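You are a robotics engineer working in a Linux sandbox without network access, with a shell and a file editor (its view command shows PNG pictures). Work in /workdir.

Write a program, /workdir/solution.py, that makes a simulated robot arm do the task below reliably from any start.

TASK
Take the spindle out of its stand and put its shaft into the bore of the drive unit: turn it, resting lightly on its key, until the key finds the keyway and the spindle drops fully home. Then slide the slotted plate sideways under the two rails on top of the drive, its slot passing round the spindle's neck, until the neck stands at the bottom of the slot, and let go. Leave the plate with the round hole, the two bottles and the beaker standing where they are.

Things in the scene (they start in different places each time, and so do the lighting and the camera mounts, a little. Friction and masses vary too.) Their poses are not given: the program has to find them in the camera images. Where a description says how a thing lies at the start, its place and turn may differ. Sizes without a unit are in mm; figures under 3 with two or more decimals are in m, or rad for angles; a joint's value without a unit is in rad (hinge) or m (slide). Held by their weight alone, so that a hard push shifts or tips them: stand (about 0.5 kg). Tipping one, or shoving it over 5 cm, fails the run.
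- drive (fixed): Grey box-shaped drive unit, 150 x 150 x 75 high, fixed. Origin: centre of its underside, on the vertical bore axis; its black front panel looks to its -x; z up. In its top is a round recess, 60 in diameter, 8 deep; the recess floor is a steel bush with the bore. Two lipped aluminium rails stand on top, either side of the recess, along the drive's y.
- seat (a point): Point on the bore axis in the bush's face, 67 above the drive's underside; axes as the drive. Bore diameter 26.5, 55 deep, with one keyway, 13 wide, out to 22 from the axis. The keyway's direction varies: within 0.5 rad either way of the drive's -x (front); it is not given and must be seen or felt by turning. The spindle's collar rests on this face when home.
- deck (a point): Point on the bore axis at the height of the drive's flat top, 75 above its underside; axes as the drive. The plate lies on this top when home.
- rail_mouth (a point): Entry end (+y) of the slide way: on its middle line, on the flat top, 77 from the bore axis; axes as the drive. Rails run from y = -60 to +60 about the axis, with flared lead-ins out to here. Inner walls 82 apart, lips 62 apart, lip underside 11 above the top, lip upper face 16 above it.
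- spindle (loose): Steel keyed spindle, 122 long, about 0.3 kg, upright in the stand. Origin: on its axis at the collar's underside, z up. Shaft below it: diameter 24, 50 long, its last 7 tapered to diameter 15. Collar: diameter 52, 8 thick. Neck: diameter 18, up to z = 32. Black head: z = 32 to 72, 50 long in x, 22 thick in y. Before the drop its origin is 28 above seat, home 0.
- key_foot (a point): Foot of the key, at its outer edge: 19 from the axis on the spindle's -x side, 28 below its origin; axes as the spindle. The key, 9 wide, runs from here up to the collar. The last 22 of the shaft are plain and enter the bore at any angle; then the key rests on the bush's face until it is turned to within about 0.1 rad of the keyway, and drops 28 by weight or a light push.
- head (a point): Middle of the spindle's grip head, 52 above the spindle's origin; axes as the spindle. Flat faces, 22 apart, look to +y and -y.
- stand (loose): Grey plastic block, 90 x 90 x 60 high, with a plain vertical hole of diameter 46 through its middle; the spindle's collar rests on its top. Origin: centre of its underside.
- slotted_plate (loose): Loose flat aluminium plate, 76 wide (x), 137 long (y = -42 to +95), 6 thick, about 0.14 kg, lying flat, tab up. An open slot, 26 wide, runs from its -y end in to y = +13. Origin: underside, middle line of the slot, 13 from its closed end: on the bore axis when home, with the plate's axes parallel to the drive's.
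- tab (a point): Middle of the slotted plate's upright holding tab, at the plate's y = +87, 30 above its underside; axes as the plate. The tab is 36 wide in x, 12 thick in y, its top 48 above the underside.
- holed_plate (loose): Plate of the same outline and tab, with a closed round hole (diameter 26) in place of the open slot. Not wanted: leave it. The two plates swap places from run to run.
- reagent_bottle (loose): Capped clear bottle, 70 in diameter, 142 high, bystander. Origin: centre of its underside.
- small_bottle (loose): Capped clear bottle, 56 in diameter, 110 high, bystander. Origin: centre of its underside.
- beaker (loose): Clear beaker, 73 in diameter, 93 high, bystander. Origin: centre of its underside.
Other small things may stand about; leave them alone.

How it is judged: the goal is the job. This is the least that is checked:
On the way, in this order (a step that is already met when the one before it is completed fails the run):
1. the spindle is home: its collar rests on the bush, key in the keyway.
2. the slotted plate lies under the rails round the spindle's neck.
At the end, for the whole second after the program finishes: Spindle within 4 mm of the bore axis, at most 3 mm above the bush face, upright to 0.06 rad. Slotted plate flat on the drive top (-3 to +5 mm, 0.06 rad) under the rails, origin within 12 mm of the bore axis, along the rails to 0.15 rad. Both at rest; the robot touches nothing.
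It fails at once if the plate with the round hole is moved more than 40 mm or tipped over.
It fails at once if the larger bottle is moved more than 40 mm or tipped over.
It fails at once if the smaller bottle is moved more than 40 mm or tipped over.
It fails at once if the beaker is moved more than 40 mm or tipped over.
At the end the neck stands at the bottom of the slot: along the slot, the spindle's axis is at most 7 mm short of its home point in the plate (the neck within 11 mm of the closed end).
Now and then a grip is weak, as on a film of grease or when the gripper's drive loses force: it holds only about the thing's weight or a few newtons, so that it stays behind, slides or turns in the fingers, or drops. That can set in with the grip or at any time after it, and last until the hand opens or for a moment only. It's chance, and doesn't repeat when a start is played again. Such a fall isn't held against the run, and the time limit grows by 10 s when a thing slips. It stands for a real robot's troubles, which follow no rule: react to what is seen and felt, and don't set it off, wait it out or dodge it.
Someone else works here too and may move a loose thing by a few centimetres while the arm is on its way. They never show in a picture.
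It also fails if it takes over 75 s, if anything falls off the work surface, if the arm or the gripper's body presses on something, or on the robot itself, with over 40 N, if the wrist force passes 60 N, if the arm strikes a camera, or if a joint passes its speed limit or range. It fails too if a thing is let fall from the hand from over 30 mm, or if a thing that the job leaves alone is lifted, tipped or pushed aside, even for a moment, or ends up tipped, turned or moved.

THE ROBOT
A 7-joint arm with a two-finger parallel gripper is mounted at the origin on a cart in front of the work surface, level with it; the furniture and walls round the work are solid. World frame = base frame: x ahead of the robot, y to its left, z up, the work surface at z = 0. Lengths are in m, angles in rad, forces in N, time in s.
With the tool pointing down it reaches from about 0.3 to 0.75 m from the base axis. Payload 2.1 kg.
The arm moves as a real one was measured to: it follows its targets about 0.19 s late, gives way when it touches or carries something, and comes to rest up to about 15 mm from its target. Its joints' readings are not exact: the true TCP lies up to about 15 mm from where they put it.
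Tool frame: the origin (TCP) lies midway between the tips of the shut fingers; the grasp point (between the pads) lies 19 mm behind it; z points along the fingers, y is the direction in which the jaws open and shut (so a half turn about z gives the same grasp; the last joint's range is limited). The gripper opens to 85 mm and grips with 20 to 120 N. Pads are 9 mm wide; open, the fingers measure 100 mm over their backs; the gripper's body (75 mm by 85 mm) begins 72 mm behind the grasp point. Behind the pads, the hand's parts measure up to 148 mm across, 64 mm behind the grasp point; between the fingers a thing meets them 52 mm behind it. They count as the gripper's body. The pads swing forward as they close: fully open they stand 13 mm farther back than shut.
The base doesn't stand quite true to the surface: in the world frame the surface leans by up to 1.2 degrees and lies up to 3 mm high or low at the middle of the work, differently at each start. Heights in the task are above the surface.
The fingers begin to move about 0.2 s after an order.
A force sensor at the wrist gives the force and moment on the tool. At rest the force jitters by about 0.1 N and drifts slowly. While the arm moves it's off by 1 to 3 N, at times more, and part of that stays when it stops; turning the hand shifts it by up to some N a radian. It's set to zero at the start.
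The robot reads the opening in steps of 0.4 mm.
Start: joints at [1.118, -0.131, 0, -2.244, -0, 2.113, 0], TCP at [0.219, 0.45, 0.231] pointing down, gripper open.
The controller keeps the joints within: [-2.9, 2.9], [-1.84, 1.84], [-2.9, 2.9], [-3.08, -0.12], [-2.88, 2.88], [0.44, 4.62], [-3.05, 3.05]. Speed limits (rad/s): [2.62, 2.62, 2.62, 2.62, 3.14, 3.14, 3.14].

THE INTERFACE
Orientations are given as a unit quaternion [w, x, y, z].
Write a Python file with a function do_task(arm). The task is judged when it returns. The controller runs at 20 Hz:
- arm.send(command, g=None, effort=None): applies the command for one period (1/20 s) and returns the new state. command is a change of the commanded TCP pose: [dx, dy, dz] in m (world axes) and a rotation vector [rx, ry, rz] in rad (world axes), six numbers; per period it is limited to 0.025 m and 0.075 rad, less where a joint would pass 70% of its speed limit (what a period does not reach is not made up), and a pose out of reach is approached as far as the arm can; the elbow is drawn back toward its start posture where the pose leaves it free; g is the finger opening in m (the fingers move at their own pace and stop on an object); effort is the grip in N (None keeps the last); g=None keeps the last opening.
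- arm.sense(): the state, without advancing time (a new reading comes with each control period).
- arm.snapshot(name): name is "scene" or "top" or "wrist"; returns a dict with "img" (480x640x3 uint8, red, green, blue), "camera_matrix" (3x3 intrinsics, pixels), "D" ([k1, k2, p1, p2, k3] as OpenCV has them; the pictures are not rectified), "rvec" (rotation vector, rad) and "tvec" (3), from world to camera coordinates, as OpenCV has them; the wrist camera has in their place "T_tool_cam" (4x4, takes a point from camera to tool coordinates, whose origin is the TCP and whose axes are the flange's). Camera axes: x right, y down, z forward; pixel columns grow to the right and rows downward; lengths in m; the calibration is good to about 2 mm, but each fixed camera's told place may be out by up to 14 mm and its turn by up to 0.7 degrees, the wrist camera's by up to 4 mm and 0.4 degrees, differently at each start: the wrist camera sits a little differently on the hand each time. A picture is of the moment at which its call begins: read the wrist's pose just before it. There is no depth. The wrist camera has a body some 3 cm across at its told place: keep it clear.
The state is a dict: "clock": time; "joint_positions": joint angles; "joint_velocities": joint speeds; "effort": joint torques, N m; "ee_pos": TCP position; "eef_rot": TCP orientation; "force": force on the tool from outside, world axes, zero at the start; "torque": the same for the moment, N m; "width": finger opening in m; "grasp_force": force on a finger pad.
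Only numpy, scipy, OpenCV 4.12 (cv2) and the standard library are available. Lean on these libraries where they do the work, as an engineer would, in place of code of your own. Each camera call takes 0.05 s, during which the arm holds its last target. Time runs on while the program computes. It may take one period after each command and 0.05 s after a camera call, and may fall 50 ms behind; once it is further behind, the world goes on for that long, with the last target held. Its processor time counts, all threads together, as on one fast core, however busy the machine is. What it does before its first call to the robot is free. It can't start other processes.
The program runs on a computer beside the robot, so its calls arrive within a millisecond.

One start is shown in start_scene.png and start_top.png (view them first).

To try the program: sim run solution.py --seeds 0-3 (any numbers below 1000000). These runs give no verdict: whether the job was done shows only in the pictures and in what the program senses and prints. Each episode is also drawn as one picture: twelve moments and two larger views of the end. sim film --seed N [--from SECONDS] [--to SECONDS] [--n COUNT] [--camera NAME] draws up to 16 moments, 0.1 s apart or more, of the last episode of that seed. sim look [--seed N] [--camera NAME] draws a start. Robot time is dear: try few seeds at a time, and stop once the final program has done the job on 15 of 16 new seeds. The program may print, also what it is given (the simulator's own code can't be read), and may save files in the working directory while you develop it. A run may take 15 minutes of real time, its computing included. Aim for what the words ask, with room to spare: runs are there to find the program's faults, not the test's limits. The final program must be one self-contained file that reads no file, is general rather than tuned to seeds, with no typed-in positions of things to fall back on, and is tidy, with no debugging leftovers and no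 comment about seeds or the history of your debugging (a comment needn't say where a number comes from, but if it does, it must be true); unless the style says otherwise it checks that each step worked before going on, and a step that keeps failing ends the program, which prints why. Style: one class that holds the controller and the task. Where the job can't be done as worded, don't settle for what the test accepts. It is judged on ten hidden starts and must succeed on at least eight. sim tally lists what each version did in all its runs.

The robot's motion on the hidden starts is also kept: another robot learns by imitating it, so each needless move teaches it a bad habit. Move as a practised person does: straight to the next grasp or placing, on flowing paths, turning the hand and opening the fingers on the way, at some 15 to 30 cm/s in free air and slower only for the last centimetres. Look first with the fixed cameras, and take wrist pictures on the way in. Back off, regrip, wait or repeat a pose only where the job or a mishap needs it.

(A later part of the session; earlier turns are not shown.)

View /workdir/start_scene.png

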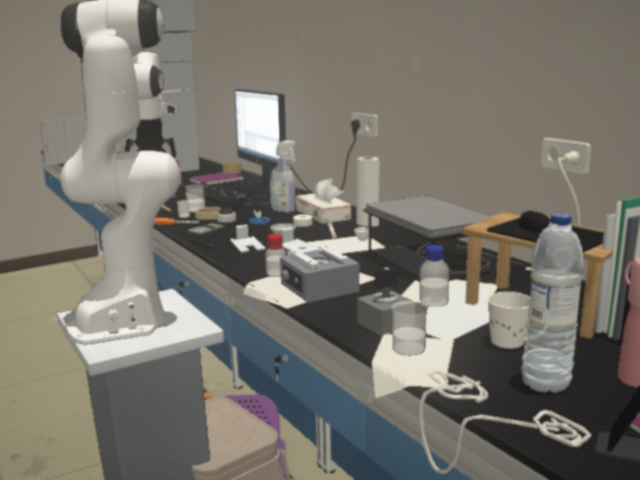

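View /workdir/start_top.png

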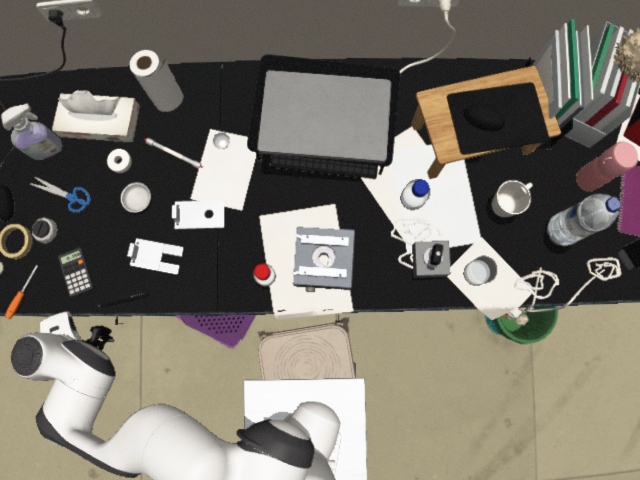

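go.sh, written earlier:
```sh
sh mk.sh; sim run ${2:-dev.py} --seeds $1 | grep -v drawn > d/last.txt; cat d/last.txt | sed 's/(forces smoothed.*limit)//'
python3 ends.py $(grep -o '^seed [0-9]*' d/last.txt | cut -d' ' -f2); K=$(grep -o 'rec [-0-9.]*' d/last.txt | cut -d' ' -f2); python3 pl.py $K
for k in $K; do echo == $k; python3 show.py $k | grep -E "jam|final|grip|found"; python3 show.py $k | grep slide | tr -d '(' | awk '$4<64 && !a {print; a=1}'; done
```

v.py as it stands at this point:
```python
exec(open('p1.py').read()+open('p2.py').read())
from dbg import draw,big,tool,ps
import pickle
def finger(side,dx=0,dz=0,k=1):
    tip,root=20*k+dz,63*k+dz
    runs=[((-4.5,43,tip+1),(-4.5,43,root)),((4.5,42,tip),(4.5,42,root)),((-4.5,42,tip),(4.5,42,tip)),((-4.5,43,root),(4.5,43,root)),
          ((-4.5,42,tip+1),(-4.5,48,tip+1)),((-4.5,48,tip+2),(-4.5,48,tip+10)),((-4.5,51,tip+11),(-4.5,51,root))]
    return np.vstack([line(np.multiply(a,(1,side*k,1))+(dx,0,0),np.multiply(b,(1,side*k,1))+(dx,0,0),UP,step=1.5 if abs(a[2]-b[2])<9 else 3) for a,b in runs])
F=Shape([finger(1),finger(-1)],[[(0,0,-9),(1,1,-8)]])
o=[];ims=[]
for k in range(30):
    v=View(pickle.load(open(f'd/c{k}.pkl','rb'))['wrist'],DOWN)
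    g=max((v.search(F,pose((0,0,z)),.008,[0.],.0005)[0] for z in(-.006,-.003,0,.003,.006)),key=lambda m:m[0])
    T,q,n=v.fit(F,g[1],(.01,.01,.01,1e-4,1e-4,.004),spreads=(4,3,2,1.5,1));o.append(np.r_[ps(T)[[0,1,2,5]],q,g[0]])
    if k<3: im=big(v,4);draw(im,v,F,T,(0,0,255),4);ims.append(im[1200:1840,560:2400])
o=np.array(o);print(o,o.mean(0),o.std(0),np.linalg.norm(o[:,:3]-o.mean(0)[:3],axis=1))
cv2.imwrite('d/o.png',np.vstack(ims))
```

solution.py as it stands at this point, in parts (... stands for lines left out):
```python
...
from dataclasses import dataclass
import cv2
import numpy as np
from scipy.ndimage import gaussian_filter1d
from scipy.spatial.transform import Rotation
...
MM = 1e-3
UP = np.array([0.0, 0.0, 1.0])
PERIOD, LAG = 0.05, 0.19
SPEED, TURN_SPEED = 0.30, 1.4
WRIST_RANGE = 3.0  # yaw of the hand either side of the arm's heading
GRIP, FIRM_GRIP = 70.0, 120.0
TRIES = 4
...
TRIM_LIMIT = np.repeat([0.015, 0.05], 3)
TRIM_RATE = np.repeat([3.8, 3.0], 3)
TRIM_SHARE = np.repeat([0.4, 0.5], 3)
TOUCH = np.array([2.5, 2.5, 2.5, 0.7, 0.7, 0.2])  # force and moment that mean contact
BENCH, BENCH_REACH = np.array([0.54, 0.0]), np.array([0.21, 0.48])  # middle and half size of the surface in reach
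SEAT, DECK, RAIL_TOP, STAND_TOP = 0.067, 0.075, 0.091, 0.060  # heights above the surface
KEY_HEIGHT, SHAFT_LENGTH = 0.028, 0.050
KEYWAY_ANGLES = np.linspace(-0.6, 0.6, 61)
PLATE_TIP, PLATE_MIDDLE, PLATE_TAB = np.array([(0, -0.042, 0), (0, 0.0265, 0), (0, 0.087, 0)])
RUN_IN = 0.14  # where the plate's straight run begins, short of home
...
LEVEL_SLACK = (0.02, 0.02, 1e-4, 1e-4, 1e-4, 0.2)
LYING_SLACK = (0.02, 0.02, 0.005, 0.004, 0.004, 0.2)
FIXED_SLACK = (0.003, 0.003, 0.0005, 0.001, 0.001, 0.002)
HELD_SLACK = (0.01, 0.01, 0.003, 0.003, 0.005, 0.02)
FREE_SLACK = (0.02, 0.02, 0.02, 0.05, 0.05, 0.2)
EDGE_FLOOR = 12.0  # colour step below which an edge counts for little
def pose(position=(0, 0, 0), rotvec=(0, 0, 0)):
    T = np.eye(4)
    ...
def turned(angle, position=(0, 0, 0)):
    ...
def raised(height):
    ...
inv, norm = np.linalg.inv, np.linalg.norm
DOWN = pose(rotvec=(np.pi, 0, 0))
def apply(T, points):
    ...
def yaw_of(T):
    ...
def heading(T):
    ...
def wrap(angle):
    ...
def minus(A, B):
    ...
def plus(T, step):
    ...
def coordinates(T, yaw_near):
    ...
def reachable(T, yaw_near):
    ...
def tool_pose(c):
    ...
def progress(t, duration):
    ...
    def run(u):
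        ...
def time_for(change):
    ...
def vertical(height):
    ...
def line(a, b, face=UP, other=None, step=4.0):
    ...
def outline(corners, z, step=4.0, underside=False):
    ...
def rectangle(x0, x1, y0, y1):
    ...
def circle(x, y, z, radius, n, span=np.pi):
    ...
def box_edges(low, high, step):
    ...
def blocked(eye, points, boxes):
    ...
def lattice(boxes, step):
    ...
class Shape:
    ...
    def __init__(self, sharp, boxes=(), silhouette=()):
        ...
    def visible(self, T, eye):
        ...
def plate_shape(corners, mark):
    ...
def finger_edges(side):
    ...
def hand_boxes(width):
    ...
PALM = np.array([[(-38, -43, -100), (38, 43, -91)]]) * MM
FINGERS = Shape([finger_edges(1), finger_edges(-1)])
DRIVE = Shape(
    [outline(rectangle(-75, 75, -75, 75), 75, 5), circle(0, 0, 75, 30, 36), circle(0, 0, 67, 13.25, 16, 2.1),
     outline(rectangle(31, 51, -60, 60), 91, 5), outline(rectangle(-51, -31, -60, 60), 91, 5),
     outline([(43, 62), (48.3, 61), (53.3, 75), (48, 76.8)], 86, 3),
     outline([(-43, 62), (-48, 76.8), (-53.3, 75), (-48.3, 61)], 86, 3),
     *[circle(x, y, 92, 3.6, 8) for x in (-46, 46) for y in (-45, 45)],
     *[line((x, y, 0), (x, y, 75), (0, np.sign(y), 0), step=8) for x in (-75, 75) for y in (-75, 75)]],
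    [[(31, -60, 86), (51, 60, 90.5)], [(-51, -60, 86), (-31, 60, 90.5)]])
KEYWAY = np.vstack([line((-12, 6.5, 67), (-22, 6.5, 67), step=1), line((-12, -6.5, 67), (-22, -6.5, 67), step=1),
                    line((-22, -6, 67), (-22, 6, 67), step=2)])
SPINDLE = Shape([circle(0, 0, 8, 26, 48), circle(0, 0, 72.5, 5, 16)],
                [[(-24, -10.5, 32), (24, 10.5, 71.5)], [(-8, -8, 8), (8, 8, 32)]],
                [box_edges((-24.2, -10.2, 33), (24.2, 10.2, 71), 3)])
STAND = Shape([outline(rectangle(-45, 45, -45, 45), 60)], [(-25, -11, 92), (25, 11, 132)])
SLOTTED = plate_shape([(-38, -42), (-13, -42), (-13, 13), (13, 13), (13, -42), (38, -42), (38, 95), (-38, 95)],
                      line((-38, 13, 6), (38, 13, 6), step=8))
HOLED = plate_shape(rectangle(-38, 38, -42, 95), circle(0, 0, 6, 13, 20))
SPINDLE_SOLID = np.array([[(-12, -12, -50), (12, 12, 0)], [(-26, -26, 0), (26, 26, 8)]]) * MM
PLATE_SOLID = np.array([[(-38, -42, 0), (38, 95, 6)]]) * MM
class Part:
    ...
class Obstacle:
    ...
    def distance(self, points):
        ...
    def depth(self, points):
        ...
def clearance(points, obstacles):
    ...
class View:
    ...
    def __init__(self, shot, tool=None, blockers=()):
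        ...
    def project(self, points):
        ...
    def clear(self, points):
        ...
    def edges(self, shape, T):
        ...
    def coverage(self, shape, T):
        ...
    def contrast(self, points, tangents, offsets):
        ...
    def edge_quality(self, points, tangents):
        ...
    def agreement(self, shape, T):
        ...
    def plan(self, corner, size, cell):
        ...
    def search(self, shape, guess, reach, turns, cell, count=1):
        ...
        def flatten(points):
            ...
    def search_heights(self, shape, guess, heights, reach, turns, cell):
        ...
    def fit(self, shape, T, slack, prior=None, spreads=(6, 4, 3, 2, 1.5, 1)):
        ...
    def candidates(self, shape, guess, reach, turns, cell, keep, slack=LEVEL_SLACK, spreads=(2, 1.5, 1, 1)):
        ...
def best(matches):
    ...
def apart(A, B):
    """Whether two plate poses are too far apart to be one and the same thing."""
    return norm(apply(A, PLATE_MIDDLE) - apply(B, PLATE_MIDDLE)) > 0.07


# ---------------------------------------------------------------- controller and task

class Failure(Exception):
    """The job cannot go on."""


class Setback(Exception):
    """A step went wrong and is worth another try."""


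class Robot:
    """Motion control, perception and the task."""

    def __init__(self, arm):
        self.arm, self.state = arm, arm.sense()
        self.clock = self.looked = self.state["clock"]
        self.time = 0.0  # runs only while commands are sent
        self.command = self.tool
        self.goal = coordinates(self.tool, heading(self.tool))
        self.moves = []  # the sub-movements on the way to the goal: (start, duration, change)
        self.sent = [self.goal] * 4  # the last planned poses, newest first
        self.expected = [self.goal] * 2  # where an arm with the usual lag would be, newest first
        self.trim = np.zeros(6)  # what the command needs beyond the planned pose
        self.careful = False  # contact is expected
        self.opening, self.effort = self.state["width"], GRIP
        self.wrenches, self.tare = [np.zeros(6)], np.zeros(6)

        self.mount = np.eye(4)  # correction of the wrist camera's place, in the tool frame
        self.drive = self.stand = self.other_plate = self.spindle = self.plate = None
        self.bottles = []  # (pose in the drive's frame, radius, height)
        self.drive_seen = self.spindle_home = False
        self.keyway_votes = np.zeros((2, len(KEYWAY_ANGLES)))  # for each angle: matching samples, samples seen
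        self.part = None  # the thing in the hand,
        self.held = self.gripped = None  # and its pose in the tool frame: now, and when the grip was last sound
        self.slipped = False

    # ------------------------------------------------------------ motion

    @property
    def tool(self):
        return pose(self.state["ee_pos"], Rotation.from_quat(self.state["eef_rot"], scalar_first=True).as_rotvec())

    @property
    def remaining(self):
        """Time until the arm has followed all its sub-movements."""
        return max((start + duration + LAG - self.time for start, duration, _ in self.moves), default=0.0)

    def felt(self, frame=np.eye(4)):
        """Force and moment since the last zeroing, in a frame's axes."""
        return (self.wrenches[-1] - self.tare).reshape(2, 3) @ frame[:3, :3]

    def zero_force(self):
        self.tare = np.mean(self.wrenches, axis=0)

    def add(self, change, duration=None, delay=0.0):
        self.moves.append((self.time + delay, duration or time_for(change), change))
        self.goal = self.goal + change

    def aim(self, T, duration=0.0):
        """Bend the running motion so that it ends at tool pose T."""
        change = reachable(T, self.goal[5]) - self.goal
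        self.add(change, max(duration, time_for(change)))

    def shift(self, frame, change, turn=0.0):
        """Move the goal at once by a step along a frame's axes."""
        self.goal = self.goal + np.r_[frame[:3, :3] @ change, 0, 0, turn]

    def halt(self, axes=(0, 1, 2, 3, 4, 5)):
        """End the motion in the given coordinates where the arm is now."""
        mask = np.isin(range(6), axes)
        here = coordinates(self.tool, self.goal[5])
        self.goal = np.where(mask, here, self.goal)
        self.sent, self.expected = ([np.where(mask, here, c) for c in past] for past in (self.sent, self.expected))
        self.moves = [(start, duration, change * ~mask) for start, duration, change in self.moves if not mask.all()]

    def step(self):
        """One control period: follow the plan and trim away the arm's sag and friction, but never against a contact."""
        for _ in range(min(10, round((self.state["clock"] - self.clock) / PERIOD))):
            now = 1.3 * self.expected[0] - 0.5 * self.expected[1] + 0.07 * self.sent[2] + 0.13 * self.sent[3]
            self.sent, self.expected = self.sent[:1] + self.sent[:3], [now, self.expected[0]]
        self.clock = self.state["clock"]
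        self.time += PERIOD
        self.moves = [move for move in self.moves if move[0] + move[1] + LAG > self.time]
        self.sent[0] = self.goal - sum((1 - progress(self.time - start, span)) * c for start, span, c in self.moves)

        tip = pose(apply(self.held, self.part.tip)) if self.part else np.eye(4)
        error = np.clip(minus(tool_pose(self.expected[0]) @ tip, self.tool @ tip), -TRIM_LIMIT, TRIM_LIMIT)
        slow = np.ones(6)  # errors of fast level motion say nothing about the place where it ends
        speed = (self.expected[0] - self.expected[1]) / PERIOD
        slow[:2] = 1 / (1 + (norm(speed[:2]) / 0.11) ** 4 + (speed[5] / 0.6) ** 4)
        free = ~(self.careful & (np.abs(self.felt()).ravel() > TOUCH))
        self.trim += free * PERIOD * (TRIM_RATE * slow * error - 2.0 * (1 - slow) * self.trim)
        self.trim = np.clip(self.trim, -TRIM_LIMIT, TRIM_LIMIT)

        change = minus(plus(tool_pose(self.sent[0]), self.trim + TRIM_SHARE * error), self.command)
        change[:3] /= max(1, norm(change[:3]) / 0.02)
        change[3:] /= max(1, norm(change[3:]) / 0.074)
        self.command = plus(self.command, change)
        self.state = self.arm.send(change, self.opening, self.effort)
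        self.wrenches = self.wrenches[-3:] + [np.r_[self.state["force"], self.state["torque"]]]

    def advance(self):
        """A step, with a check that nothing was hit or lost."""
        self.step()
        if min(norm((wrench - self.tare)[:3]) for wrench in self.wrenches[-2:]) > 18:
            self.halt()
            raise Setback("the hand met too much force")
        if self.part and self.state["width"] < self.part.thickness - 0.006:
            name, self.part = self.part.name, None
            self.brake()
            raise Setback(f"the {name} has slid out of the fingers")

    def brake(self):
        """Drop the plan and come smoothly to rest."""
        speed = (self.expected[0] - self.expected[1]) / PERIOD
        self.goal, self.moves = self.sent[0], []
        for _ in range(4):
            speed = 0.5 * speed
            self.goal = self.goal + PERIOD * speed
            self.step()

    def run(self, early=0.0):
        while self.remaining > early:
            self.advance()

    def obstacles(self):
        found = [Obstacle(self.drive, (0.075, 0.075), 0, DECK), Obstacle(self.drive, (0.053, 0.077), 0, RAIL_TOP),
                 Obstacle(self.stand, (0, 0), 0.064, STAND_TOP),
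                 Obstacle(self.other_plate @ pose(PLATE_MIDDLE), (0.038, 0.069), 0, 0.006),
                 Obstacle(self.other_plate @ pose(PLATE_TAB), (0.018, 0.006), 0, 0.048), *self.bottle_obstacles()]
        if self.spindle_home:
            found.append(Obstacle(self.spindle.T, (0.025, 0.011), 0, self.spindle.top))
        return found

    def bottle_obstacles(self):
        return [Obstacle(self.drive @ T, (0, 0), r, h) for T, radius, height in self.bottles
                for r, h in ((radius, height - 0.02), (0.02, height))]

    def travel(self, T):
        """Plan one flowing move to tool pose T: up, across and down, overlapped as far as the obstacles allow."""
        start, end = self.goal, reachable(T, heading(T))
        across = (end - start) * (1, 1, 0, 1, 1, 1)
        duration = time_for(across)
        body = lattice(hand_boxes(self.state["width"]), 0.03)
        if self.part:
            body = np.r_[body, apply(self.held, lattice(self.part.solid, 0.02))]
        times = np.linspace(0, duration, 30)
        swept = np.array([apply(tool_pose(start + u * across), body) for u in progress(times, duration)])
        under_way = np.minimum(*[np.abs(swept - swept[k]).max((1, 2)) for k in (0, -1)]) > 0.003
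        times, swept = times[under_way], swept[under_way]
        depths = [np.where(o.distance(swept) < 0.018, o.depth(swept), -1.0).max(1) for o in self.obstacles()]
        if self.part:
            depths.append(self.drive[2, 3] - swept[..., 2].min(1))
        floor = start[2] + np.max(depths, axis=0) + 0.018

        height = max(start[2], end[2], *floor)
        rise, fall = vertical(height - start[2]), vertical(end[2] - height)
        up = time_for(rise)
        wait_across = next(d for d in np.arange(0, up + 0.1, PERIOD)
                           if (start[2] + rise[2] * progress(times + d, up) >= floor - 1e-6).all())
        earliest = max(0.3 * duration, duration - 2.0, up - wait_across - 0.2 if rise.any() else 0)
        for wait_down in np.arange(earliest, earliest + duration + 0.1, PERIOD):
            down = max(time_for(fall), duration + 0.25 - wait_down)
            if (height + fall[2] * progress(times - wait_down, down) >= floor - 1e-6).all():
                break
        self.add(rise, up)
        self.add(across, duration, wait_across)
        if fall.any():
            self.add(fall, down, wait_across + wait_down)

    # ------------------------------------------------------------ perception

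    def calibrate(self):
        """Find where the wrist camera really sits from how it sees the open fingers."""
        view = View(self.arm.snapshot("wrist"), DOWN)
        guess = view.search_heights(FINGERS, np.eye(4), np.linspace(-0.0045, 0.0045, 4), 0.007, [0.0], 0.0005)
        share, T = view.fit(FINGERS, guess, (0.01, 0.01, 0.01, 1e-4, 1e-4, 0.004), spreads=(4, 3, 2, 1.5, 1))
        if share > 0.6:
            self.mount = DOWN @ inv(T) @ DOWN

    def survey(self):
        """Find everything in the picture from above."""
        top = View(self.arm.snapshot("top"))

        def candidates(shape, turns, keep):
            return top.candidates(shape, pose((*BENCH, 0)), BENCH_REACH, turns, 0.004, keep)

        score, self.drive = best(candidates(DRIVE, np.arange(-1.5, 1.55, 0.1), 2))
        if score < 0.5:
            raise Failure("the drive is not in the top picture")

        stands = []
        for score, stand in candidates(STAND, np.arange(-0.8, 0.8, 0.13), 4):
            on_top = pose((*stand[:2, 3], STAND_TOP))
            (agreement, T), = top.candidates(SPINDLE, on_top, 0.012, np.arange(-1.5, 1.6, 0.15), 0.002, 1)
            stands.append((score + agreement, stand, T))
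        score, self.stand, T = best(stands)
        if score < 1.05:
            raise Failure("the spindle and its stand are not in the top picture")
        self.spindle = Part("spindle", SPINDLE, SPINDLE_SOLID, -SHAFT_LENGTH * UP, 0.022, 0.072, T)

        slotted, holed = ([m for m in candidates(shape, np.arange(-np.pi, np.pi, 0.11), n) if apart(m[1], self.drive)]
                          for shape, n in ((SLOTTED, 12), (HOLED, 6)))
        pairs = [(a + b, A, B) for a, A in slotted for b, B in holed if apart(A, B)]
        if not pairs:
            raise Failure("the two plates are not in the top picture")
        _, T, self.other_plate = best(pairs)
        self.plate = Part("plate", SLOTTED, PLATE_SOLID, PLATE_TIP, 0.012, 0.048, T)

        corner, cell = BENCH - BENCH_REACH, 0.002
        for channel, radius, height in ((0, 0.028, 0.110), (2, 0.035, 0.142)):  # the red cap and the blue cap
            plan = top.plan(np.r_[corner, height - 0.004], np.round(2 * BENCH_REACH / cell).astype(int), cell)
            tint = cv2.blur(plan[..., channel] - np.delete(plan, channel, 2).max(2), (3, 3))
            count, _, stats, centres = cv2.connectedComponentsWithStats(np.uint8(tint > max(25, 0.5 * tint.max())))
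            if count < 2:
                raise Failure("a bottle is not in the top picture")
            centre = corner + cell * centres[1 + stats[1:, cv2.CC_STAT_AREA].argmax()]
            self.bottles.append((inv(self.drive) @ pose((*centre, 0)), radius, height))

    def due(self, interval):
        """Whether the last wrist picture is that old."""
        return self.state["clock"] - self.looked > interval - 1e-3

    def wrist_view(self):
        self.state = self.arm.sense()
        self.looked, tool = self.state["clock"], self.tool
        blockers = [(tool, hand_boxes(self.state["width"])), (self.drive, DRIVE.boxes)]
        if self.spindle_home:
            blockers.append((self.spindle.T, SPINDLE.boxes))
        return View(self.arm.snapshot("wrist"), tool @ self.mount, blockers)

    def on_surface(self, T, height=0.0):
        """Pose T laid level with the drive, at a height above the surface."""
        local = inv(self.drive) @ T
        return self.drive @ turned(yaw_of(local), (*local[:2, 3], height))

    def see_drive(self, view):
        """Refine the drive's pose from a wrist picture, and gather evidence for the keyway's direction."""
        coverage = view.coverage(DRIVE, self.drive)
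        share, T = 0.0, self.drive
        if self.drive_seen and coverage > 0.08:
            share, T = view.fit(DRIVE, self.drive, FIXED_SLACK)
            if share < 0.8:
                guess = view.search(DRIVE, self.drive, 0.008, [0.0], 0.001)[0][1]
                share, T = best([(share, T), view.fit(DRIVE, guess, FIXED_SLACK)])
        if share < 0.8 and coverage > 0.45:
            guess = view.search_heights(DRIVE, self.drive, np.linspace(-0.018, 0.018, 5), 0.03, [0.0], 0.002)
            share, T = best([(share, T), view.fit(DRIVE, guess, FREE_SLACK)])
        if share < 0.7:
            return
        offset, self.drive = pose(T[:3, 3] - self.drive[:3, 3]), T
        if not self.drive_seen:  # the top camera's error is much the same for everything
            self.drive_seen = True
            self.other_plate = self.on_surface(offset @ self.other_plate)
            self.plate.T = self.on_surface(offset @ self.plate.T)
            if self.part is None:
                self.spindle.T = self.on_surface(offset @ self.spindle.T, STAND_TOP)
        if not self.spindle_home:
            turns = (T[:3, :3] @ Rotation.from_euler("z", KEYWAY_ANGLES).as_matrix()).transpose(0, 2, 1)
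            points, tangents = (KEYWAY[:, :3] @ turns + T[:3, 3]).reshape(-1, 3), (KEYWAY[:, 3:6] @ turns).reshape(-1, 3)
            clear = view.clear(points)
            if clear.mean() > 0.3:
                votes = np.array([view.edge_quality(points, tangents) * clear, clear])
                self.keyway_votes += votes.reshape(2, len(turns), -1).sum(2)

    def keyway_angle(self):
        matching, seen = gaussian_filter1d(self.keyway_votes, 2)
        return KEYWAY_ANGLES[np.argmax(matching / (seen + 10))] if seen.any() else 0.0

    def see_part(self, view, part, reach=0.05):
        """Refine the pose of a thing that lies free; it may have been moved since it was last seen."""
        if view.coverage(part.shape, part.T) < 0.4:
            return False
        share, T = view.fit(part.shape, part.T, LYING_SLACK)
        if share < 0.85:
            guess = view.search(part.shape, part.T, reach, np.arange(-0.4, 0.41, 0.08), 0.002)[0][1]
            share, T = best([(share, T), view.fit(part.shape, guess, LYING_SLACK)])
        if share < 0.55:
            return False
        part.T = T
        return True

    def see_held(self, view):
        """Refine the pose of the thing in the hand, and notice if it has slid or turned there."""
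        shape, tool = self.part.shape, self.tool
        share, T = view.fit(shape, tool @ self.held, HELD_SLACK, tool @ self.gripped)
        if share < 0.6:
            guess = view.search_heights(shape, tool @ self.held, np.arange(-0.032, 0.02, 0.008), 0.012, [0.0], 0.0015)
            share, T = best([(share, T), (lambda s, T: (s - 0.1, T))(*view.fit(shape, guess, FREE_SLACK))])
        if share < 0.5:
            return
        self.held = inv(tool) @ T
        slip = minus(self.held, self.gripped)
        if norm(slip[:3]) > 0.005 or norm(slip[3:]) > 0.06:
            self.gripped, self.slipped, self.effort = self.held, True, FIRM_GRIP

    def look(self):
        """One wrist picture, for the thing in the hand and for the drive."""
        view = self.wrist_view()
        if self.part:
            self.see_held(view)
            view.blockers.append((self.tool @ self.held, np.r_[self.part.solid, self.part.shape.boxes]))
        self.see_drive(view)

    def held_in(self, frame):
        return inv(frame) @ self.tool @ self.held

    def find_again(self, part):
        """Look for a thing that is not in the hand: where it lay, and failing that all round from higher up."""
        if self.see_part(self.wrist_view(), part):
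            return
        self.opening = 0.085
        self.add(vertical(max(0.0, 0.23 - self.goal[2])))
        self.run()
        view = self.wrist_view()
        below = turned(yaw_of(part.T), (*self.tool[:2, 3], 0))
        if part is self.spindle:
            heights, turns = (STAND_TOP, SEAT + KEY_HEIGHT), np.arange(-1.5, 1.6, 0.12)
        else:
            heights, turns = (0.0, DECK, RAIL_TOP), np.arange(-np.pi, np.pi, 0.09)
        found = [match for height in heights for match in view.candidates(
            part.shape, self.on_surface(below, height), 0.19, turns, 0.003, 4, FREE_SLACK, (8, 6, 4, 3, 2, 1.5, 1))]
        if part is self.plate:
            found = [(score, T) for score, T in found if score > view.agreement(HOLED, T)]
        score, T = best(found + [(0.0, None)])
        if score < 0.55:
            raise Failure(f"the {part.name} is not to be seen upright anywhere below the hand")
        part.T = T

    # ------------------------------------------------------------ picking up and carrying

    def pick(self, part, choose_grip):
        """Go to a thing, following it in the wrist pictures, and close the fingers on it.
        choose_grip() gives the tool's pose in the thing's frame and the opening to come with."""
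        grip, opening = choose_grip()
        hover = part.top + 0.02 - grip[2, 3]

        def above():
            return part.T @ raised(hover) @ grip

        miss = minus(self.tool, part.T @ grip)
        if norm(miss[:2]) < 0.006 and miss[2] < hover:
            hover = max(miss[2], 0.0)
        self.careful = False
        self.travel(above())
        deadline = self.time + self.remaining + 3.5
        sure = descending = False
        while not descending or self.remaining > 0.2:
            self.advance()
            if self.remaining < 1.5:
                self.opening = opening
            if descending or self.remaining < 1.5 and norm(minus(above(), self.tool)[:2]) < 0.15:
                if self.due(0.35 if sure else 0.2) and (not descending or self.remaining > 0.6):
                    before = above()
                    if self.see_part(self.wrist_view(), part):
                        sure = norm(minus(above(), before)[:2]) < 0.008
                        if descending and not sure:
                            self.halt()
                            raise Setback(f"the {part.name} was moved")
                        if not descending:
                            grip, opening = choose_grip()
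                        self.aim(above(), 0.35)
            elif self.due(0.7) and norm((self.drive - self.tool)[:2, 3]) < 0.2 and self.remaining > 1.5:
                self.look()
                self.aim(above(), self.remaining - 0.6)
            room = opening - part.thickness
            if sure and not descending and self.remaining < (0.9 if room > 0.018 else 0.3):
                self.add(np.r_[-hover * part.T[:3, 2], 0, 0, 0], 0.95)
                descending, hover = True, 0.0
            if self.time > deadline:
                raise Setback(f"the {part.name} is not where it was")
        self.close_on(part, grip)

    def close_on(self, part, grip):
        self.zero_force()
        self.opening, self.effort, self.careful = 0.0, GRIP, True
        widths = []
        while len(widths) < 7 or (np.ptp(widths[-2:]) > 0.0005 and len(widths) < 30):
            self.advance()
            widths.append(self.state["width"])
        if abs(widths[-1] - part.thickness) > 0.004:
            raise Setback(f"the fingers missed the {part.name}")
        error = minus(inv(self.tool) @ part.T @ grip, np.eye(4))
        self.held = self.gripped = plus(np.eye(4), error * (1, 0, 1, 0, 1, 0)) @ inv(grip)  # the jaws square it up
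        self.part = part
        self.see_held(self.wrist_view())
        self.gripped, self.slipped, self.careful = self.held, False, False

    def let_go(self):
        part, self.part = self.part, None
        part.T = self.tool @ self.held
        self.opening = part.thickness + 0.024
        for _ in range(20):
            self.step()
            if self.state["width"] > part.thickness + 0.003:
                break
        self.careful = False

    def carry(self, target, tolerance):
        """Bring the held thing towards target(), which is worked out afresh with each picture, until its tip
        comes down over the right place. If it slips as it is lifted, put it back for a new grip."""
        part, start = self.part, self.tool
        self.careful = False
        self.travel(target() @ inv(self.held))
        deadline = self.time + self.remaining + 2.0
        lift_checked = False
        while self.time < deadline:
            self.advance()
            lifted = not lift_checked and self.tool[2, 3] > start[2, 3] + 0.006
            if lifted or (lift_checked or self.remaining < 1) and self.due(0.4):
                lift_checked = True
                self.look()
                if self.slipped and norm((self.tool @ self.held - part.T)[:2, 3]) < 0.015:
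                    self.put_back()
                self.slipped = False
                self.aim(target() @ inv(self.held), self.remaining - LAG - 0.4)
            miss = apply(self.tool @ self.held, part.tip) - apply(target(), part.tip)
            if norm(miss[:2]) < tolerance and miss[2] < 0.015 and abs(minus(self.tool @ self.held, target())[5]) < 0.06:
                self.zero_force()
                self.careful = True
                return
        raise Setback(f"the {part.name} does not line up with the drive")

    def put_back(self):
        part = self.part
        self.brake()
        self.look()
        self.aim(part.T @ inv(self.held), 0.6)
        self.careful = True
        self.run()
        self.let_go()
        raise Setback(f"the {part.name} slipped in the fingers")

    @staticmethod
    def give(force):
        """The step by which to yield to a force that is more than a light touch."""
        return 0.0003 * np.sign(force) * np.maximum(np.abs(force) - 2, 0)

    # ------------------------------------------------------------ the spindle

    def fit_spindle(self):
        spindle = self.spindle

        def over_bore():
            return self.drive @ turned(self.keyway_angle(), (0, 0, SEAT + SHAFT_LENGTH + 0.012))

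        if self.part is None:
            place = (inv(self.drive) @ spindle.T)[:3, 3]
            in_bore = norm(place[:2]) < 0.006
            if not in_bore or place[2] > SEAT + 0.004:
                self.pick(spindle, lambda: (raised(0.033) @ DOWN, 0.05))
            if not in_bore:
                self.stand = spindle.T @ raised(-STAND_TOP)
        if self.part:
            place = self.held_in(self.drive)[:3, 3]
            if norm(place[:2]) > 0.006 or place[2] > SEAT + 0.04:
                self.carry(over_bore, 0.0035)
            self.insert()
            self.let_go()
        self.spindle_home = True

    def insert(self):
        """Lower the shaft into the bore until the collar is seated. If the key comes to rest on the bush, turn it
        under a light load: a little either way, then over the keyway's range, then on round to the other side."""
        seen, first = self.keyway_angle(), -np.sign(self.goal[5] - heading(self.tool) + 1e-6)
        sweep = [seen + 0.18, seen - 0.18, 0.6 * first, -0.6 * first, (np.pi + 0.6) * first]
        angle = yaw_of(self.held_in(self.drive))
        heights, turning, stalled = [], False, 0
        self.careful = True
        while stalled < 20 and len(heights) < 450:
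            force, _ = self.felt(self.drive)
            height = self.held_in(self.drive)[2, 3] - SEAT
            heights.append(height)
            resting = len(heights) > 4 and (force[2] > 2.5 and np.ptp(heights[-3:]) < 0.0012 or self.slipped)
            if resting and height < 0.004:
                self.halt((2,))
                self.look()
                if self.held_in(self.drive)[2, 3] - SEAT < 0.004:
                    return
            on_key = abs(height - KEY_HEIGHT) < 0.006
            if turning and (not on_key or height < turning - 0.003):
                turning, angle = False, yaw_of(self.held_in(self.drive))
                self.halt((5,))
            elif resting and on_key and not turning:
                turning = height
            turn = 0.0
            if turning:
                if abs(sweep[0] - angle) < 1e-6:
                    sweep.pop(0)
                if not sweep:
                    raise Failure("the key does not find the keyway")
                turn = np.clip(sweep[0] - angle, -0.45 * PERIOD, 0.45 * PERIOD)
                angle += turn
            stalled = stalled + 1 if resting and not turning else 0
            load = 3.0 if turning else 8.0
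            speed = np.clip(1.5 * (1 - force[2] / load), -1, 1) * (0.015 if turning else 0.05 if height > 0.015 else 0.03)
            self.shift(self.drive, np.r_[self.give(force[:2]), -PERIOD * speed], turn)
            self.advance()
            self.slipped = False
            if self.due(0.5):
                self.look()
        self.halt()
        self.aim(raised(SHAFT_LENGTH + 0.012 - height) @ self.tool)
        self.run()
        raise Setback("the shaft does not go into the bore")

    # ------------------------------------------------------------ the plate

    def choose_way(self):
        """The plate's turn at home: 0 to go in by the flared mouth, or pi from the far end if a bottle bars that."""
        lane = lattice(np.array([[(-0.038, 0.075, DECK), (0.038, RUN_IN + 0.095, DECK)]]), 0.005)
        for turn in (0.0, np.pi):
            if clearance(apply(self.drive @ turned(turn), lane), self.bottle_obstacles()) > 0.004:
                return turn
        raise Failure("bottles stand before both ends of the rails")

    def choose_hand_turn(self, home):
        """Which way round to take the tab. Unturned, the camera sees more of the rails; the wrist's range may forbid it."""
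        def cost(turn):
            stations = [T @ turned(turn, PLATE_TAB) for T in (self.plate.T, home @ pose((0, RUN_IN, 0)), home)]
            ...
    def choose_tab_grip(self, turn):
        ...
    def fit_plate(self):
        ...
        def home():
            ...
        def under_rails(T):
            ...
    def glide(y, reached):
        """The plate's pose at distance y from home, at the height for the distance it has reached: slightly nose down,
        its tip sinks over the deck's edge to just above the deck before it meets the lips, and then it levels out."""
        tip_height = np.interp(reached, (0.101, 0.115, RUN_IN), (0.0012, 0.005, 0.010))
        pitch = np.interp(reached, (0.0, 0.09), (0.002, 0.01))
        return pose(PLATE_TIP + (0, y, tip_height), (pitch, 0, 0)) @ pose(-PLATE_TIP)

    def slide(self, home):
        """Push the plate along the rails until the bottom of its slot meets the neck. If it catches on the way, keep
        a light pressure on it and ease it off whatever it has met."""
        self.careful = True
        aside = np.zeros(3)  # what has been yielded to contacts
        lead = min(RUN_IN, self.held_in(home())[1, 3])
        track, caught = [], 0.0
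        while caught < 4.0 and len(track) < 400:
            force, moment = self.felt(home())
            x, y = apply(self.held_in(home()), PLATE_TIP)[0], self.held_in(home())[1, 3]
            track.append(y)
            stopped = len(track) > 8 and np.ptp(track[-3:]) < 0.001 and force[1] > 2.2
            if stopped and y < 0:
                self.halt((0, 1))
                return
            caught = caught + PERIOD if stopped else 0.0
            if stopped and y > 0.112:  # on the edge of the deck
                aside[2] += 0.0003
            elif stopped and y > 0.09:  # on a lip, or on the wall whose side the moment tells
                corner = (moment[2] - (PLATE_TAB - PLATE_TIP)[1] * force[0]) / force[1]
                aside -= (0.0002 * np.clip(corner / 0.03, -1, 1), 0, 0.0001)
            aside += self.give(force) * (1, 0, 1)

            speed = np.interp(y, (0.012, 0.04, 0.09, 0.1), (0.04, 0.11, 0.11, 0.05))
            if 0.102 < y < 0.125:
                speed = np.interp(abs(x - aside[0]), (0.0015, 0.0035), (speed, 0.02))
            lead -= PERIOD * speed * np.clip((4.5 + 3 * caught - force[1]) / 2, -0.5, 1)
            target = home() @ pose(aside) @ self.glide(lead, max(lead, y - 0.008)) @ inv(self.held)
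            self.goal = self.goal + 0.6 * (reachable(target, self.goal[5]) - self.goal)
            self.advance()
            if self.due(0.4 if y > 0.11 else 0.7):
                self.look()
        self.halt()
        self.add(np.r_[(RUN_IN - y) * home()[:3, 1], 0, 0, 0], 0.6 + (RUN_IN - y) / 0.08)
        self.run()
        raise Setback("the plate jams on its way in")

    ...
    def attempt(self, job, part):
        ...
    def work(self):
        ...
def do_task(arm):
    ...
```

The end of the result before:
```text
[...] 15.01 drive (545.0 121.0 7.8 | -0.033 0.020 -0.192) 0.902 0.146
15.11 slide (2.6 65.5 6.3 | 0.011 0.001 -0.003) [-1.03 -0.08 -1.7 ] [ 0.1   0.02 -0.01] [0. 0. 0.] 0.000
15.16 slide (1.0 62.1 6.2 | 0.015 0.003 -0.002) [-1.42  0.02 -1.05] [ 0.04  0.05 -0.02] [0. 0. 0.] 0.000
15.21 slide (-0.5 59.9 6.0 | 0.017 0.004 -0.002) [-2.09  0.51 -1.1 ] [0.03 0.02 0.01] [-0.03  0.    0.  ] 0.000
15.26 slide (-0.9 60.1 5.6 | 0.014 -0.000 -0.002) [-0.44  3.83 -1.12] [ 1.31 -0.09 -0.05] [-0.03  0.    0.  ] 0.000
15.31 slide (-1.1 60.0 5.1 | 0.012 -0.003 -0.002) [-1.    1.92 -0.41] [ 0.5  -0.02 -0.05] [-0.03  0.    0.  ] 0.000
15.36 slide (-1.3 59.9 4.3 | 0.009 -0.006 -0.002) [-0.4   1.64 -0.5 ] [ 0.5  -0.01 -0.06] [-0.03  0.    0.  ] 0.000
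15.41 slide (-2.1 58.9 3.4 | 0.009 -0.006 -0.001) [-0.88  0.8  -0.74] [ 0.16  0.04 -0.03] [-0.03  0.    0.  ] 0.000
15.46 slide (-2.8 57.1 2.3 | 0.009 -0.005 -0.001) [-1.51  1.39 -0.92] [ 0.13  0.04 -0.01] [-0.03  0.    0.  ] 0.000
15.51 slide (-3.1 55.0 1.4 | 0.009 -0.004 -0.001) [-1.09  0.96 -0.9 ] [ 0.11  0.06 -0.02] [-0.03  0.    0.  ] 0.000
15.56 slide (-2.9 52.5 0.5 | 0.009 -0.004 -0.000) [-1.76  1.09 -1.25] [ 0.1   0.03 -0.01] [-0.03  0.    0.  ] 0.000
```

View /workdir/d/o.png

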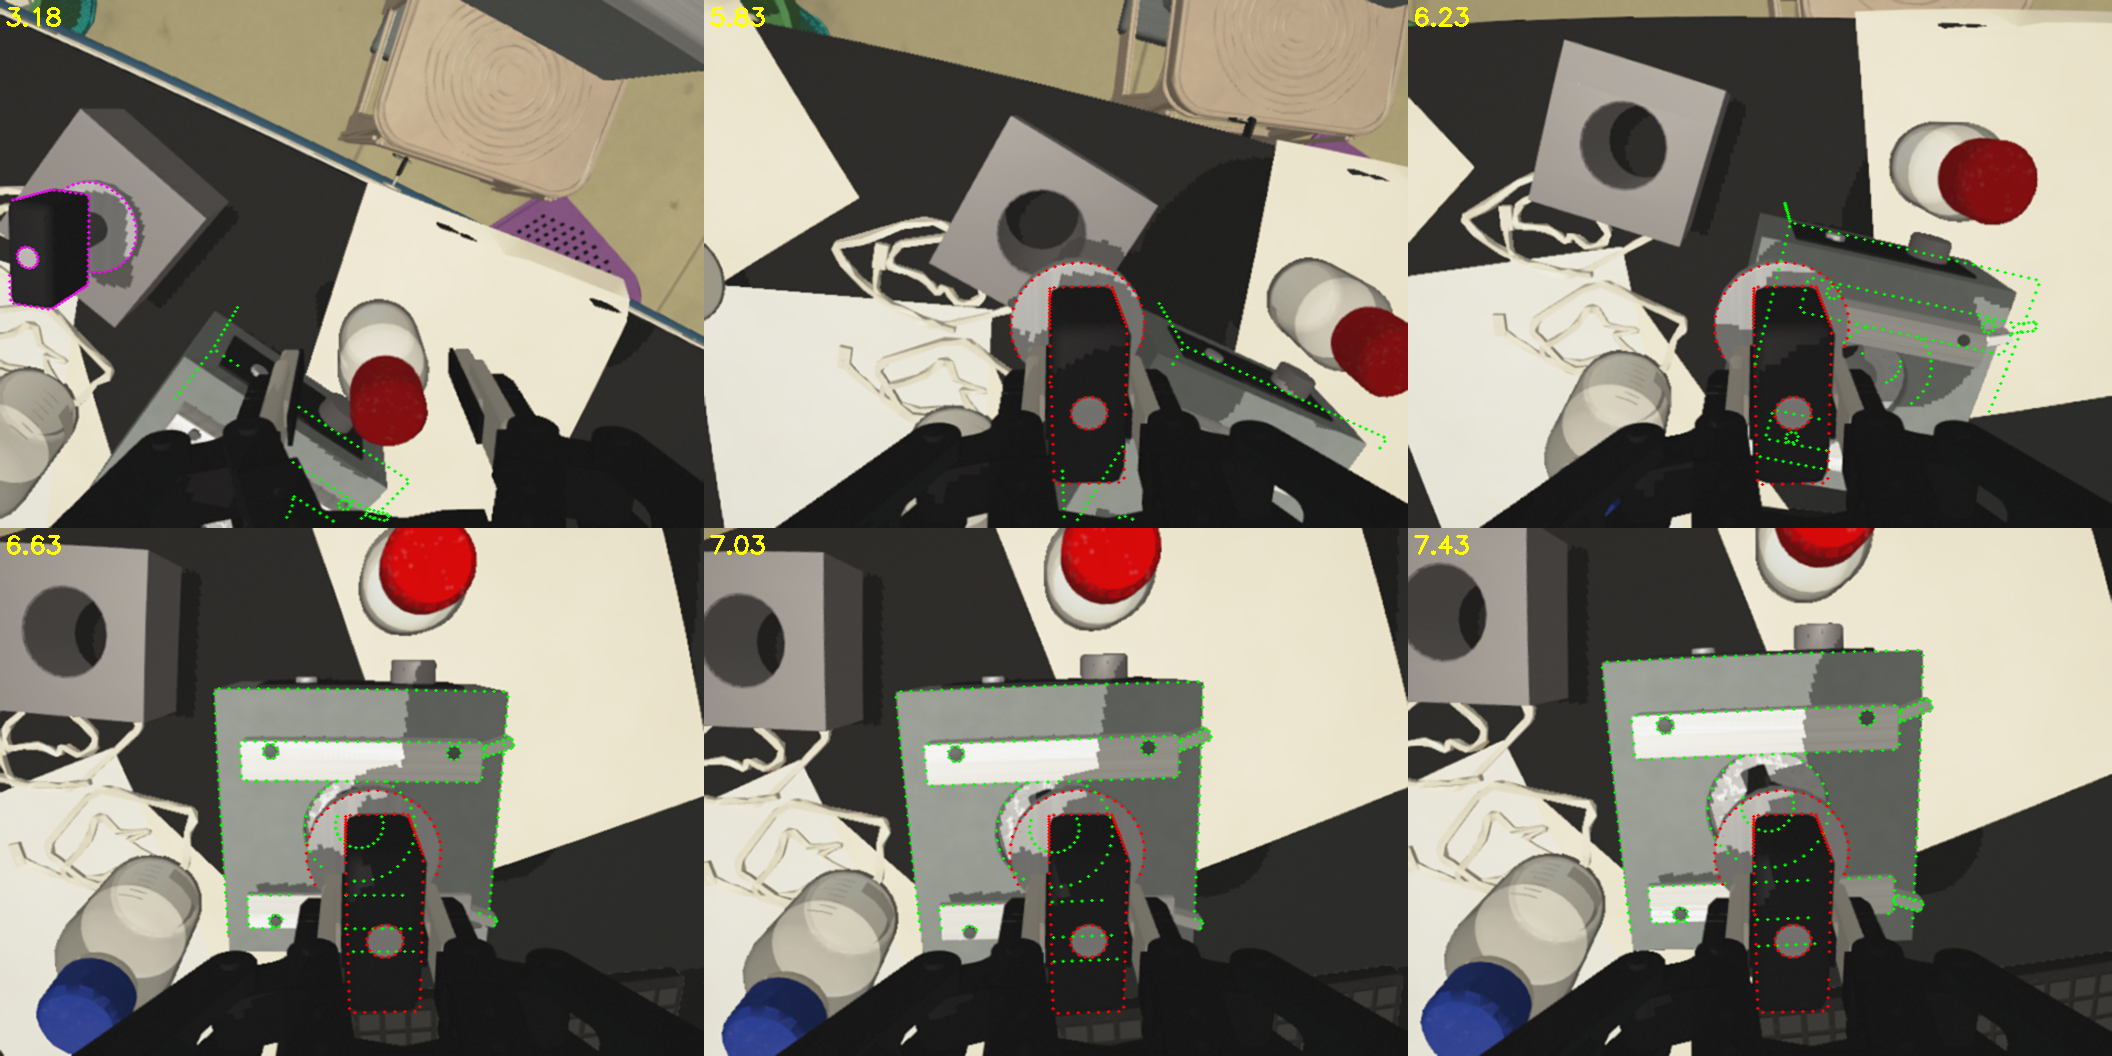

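```bash
cd /workdir; python3 - <<'E'
exec(open('ed.py').read())
rep("        slow = np.ones(6)","        self.trim = np.clip",'''        speed = (self.expected[0] - self.expected[1]) / PERIOD
        level = 1 / (1 + (norm(speed[:2]) / 0.11) ** 4 + (speed[5] / 0.6) ** 4)
        upright = 1 / (1 + (speed[2] / 0.08) ** 4)
        slow = np.r_[level, level, upright, 1, 1, 1]  # errors in fast motion say little about the place where it ends
        free = ~(self.careful & (np.abs(self.felt()).ravel() > TOUCH))
        self.trim += free * slow * PERIOD * TRIM_RATE * error
        self.trim[:2] *= 1 - 2 * PERIOD * (1 - level)
''')
sub('''            share, T = best([(share, T), view.fit(DRIVE, guess, FREE_SLACK)])
''','''            guess = view.fit(DRIVE, guess, LYING_SLACK)[1]
            share, T = best([(share, T), view.fit(DRIVE, guess, FREE_SLACK, spreads=(8, 8, 6, 6, 4, 3, 2, 1.5, 1))])
''')
sub("        height = max(start[2], end[2], *floor)\n","        height = max(start[2], end[2], *floor)\n        if height > max(start[2], end[2]):\n            height += 0.01  # room to round the corners\n")
sub(" and abs(minus(self.tool @ self.held, target())[5]) < 0.06:"," and abs(minus(self.tool @ self.held, target())[5]) < 0.5:")
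sub("over_bore, 0.0035","over_bore, 0.008")
rep("    def insert(","    # ------------------------------------------------------------ the plate",'''    def insert(self):
        """Lower the shaft into the bore, turning the key to the keyway as it was seen, until the collar is seated.
        If the key comes to rest on the bush, turn it under a light load: a little either way, then over the keyway's
        whole range, then on round to the other side."""
        self.careful = True
        aside = np.zeros(2)  # what has been yielded to contacts
        angle = yaw_of(inv(self.drive) @ tool_pose(self.goal) @ self.held)
        heights, sweep, key_level, stuck = [], None, None, 0.0
        while stuck < 1.0 and len(heights) < 450:
            force = self.felt(self.drive)[0]
            place = self.held_in(self.drive)
            height = place[2, 3] - SEAT
            heights.append(height)
            resting = self.slipped or len(heights) > 4 and force[2] > 2.2 and np.ptp(heights[-3:]) < 0.0012
            if resting and height < 0.004:
                self.halt((2,))
                return
            if key_level is None and resting and abs(height - KEY_HEIGHT) < 0.006:
                key_level, side = height, -np.copysign(1, self.goal[5] - heading(self.tool))
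                sweep = [self.keyway_angle() + 0.18, self.keyway_angle() - 0.18, *np.multiply(side, (0.6, -0.6, 3.7))]
            elif sweep and height < key_level - 0.003:
                sweep, angle = [], yaw_of(place)
                self.halt((5,))
            if sweep:
                angle += np.clip(sweep[0] - angle, -0.45 * PERIOD, 0.45 * PERIOD)
                if abs(sweep[0] - angle) < 1e-6:
                    if len(sweep) == 1:
                        raise Failure("the key does not find the keyway")
                    sweep.pop(0)
            elif sweep is None and height > KEY_HEIGHT - 0.003:
                angle += np.clip(0.4 * (self.keyway_angle() - angle), -PERIOD, PERIOD)
            stuck = stuck + PERIOD if resting and not sweep else 0.0

            speed, load = (0.05 if height > 0.015 else 0.03), 8.0
            if sweep:
                speed, load = 0.015, 3.0
            elif height > SHAFT_LENGTH:
                speed *= np.interp(norm(apply(place, self.part.tip)[:2] - aside), (0.003, 0.006), (1, 0.1))
            elif KEY_HEIGHT < height < KEY_HEIGHT + 0.015 and abs(self.keyway_angle() - yaw_of(place)) > 0.1:
                speed = 0.02
            aside += self.give(force[:2])
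            self.steer(self.drive @ turned(angle, (*aside, SEAT + height)) @ inv(self.held), (0, 1, 3, 4, 5))
            self.goal = self.goal - vertical(PERIOD * speed * np.clip(1.5 * (1 - force[2] / load), -1, 1))
            self.advance()
            log("ins", self.held_in(self.drive), *self.felt(self.drive), bool(sweep))
            self.slipped = False
            if self.due(0.5 if self.keyway_votes.any() else 0.2):
                self.look()
        self.halt()
        self.add(vertical(SHAFT_LENGTH + 0.012 - height), 1.2)
        self.run()
        raise Setback("the shaft does not go into the bore")

''')
rep("    def shift(","    def halt",'''    def steer(self, T, axes=(0, 1, 2, 3, 4, 5)):
        """Draw the goal's given coordinates towards tool pose T, for guiding the hand period by period."""
        self.goal = self.goal + 0.6 * np.isin(range(6), axes) * (reachable(T, self.goal[5]) - self.goal)

''')
sub('''            target = home() @ pose(aside) @ self.glide(lead, max(lead, y - 0.008)) @ inv(self.held)
            self.goal = self.goal + 0.6 * (reachable(target, self.goal[5]) - self.goal)
''','''            self.steer(home() @ pose(aside) @ self.glide(lead, max(lead, y - 0.008)) @ inv(self.held))
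''')
sub("(0.101, 0.115, RUN_IN), (0.0012, 0.005, 0.010)","(0.105, 0.119, RUN_IN), (0.001, 0.005, 0.010)")
save()
E
cat > v.py <<'E'
import pickle
for k in (17,24,8,14,18,10): print(k,'%.4f'%pickle.load(open(f'd/c{k}.pkl','rb'))['top']['tvec'][0])
E
python3 v.py; sh go.sh 10,11,16,17,18,24
```

View /workdir/d/e.png

```text
17 -0.0211
24 -0.0131
8 -0.0394
14 -0.0237
18 -0.0439
10 -0.0396
seed 10: ran (21.11 s, 0.71 s of it while the program computed)
  peaks : {'wrist_N': 5.52, 'joint_speed': 0.41}
  printed:
    Done: the spindle is home and the plate is round its neck.
    rec -0.0396 t=19.8
seed 11: ran (19.92 s, 0.78 s of it while the program computed)
  peaks : {'wrist_N': 5.01, 'joint_speed': 0.51}
  printed:
    Done: the spindle is home and the plate is round its neck.
    rec -0.0423 t=18.6
seed 16: ran (21.12 s, 1.07 s of it while the program computed)
  peaks : {'wrist_N': 5.18, 'joint_speed': 0.53}; upsets: ['slotted_plate was moved 20 mm at 11.1 s']
  printed:
    Done: the spindle is home and the plate is round its neck.
    rec -0.0439 t=19.8
seed 17: ran (20.72 s, 0.52 s of it while the program computed)
  peaks : {'wrist_N': 6.02, 'joint_speed': 0.35}
  printed:
    Done: the spindle is home and the plate is round its neck.
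    rec -0.0177 t=19.4
seed 18: ran (20.23 s, 0.68 s of it while the program computed)
  peaks : {'wrist_N': 4.49, 'joint_speed': 0.31}; upsets: ['slotted_plate was moved 35 mm at 11.6 s']
  printed:
    Done: the spindle is home and the plate is round its neck.
    rec -0.0137 t=18.9
seed 24: ran (21.67 s, 0.68 s of it while the program computed)
  peaks : {'wrist_N': 7.95, 'joint_speed': 0.3}; upsets: ['slotted_plate was moved 35 mm at 8.1 s']
  printed:
    Done: the spindle is home and the plate is round its neck.
    rec -0.0131 t=20.4
6 run
== -0.0396
5.06 griperr (1.5 0.9 3.2 | -0.003 -0.001 -0.003)
9.56 grip 0.000 0.000
13.61 griperr (0.5 2.4 0.7 | -0.001 0.003 -0.005)
19.66 final (0.6 -4.4 -1.0 | -0.000 -0.006 0.011) True
17.01 slide 1.7 62.7 -0.3 | 0.017 -0.009 -0.011) [-0.83  0.72  0.87] [ 0.07  0.02 -0.  ] [0. 0. 0.] 0.000
== -0.0423
5.36 griperr (2.0 2.0 1.8 | 0.003 -0.003 -0.014)
9.97 grip 0.000 0.000
12.88 griperr (-0.0 -3.2 1.0 | 0.002 -0.000 0.001)
18.48 final (0.0 -4.9 -0.2 | -0.003 -0.004 0.003) True
15.82 slide 0.1 63.1 3.2 | -0.005 -0.003 0.006) [ 0.69 -0.65 -0.18] [ 0.01  0.03 -0.  ] [0. 0. 0.] 0.000
== -0.0439
5.47 griperr (2.0 1.4 3.8 | 0.000 -0.003 0.001)
9.72 grip 0.000 0.000
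13.67 griperr (-2.6 -1.2 -0.2 | 0.001 -0.003 0.004)
19.67 final (0.3 -5.0 -0.9 | -0.001 -0.007 0.009) True
16.92 slide -0.7 63.5 4.0 | -0.004 0.000 0.007) [-0.24 -0.77  0.58] [-0.01  0.07 -0.  ] [0. 0. 0.] 0.000
== -0.0177
5.12 griperr (2.7 -1.4 3.1 | 0.001 -0.005 0.006)
9.62 grip 0.000 0.000
13.37 griperr (3.4 -1.1 1.4 | 0.007 0.004 0.001)
19.27 final (0.6 -4.5 -0.8 | -0.001 -0.007 0.010) True
16.62 slide 0.1 62.9 0.3 | 0.003 -0.010 0.001) [-0.05  1.1  -0.97] [ 0.03  0.02 -0.01] [0. 0. 0.] 0.000
== -0.0137
5.08 griperr (2.5 -1.5 3.6 | -0.001 -0.005 -0.004)
9.88 grip 0.000 0.000
13.38 griperr (2.9 2.7 1.0 | -0.002 0.008 -0.003)
18.78 final (-0.1 -4.9 -0.9 | -0.004 -0.009 -0.006) True
16.13 slide 1.1 63.2 0.4 | 0.018 -0.003 -0.014) [-0.06  1.9   0.99] [-0.01 -0.03 -0.02] [0. 0. 0.] 0.000
== -0.0131
5.33 griperr (3.2 -0.8 2.6 | 0.004 -0.010 -0.006)
10.03 grip 3.142 3.142
13.53 griperr (0.5 0.4 1.1 | 0.001 0.002 -0.003)
20.23 final (0.1 -5.1 -0.6 | 0.001 -0.010 -0.008) True
17.27 slide -2.1 63.6 3.1 | 0.003 0.000 -0.001) [-0.17 -1.16  0.33] [-0.06  0.02  0.01] [0. 0. 0.] 0.000
```

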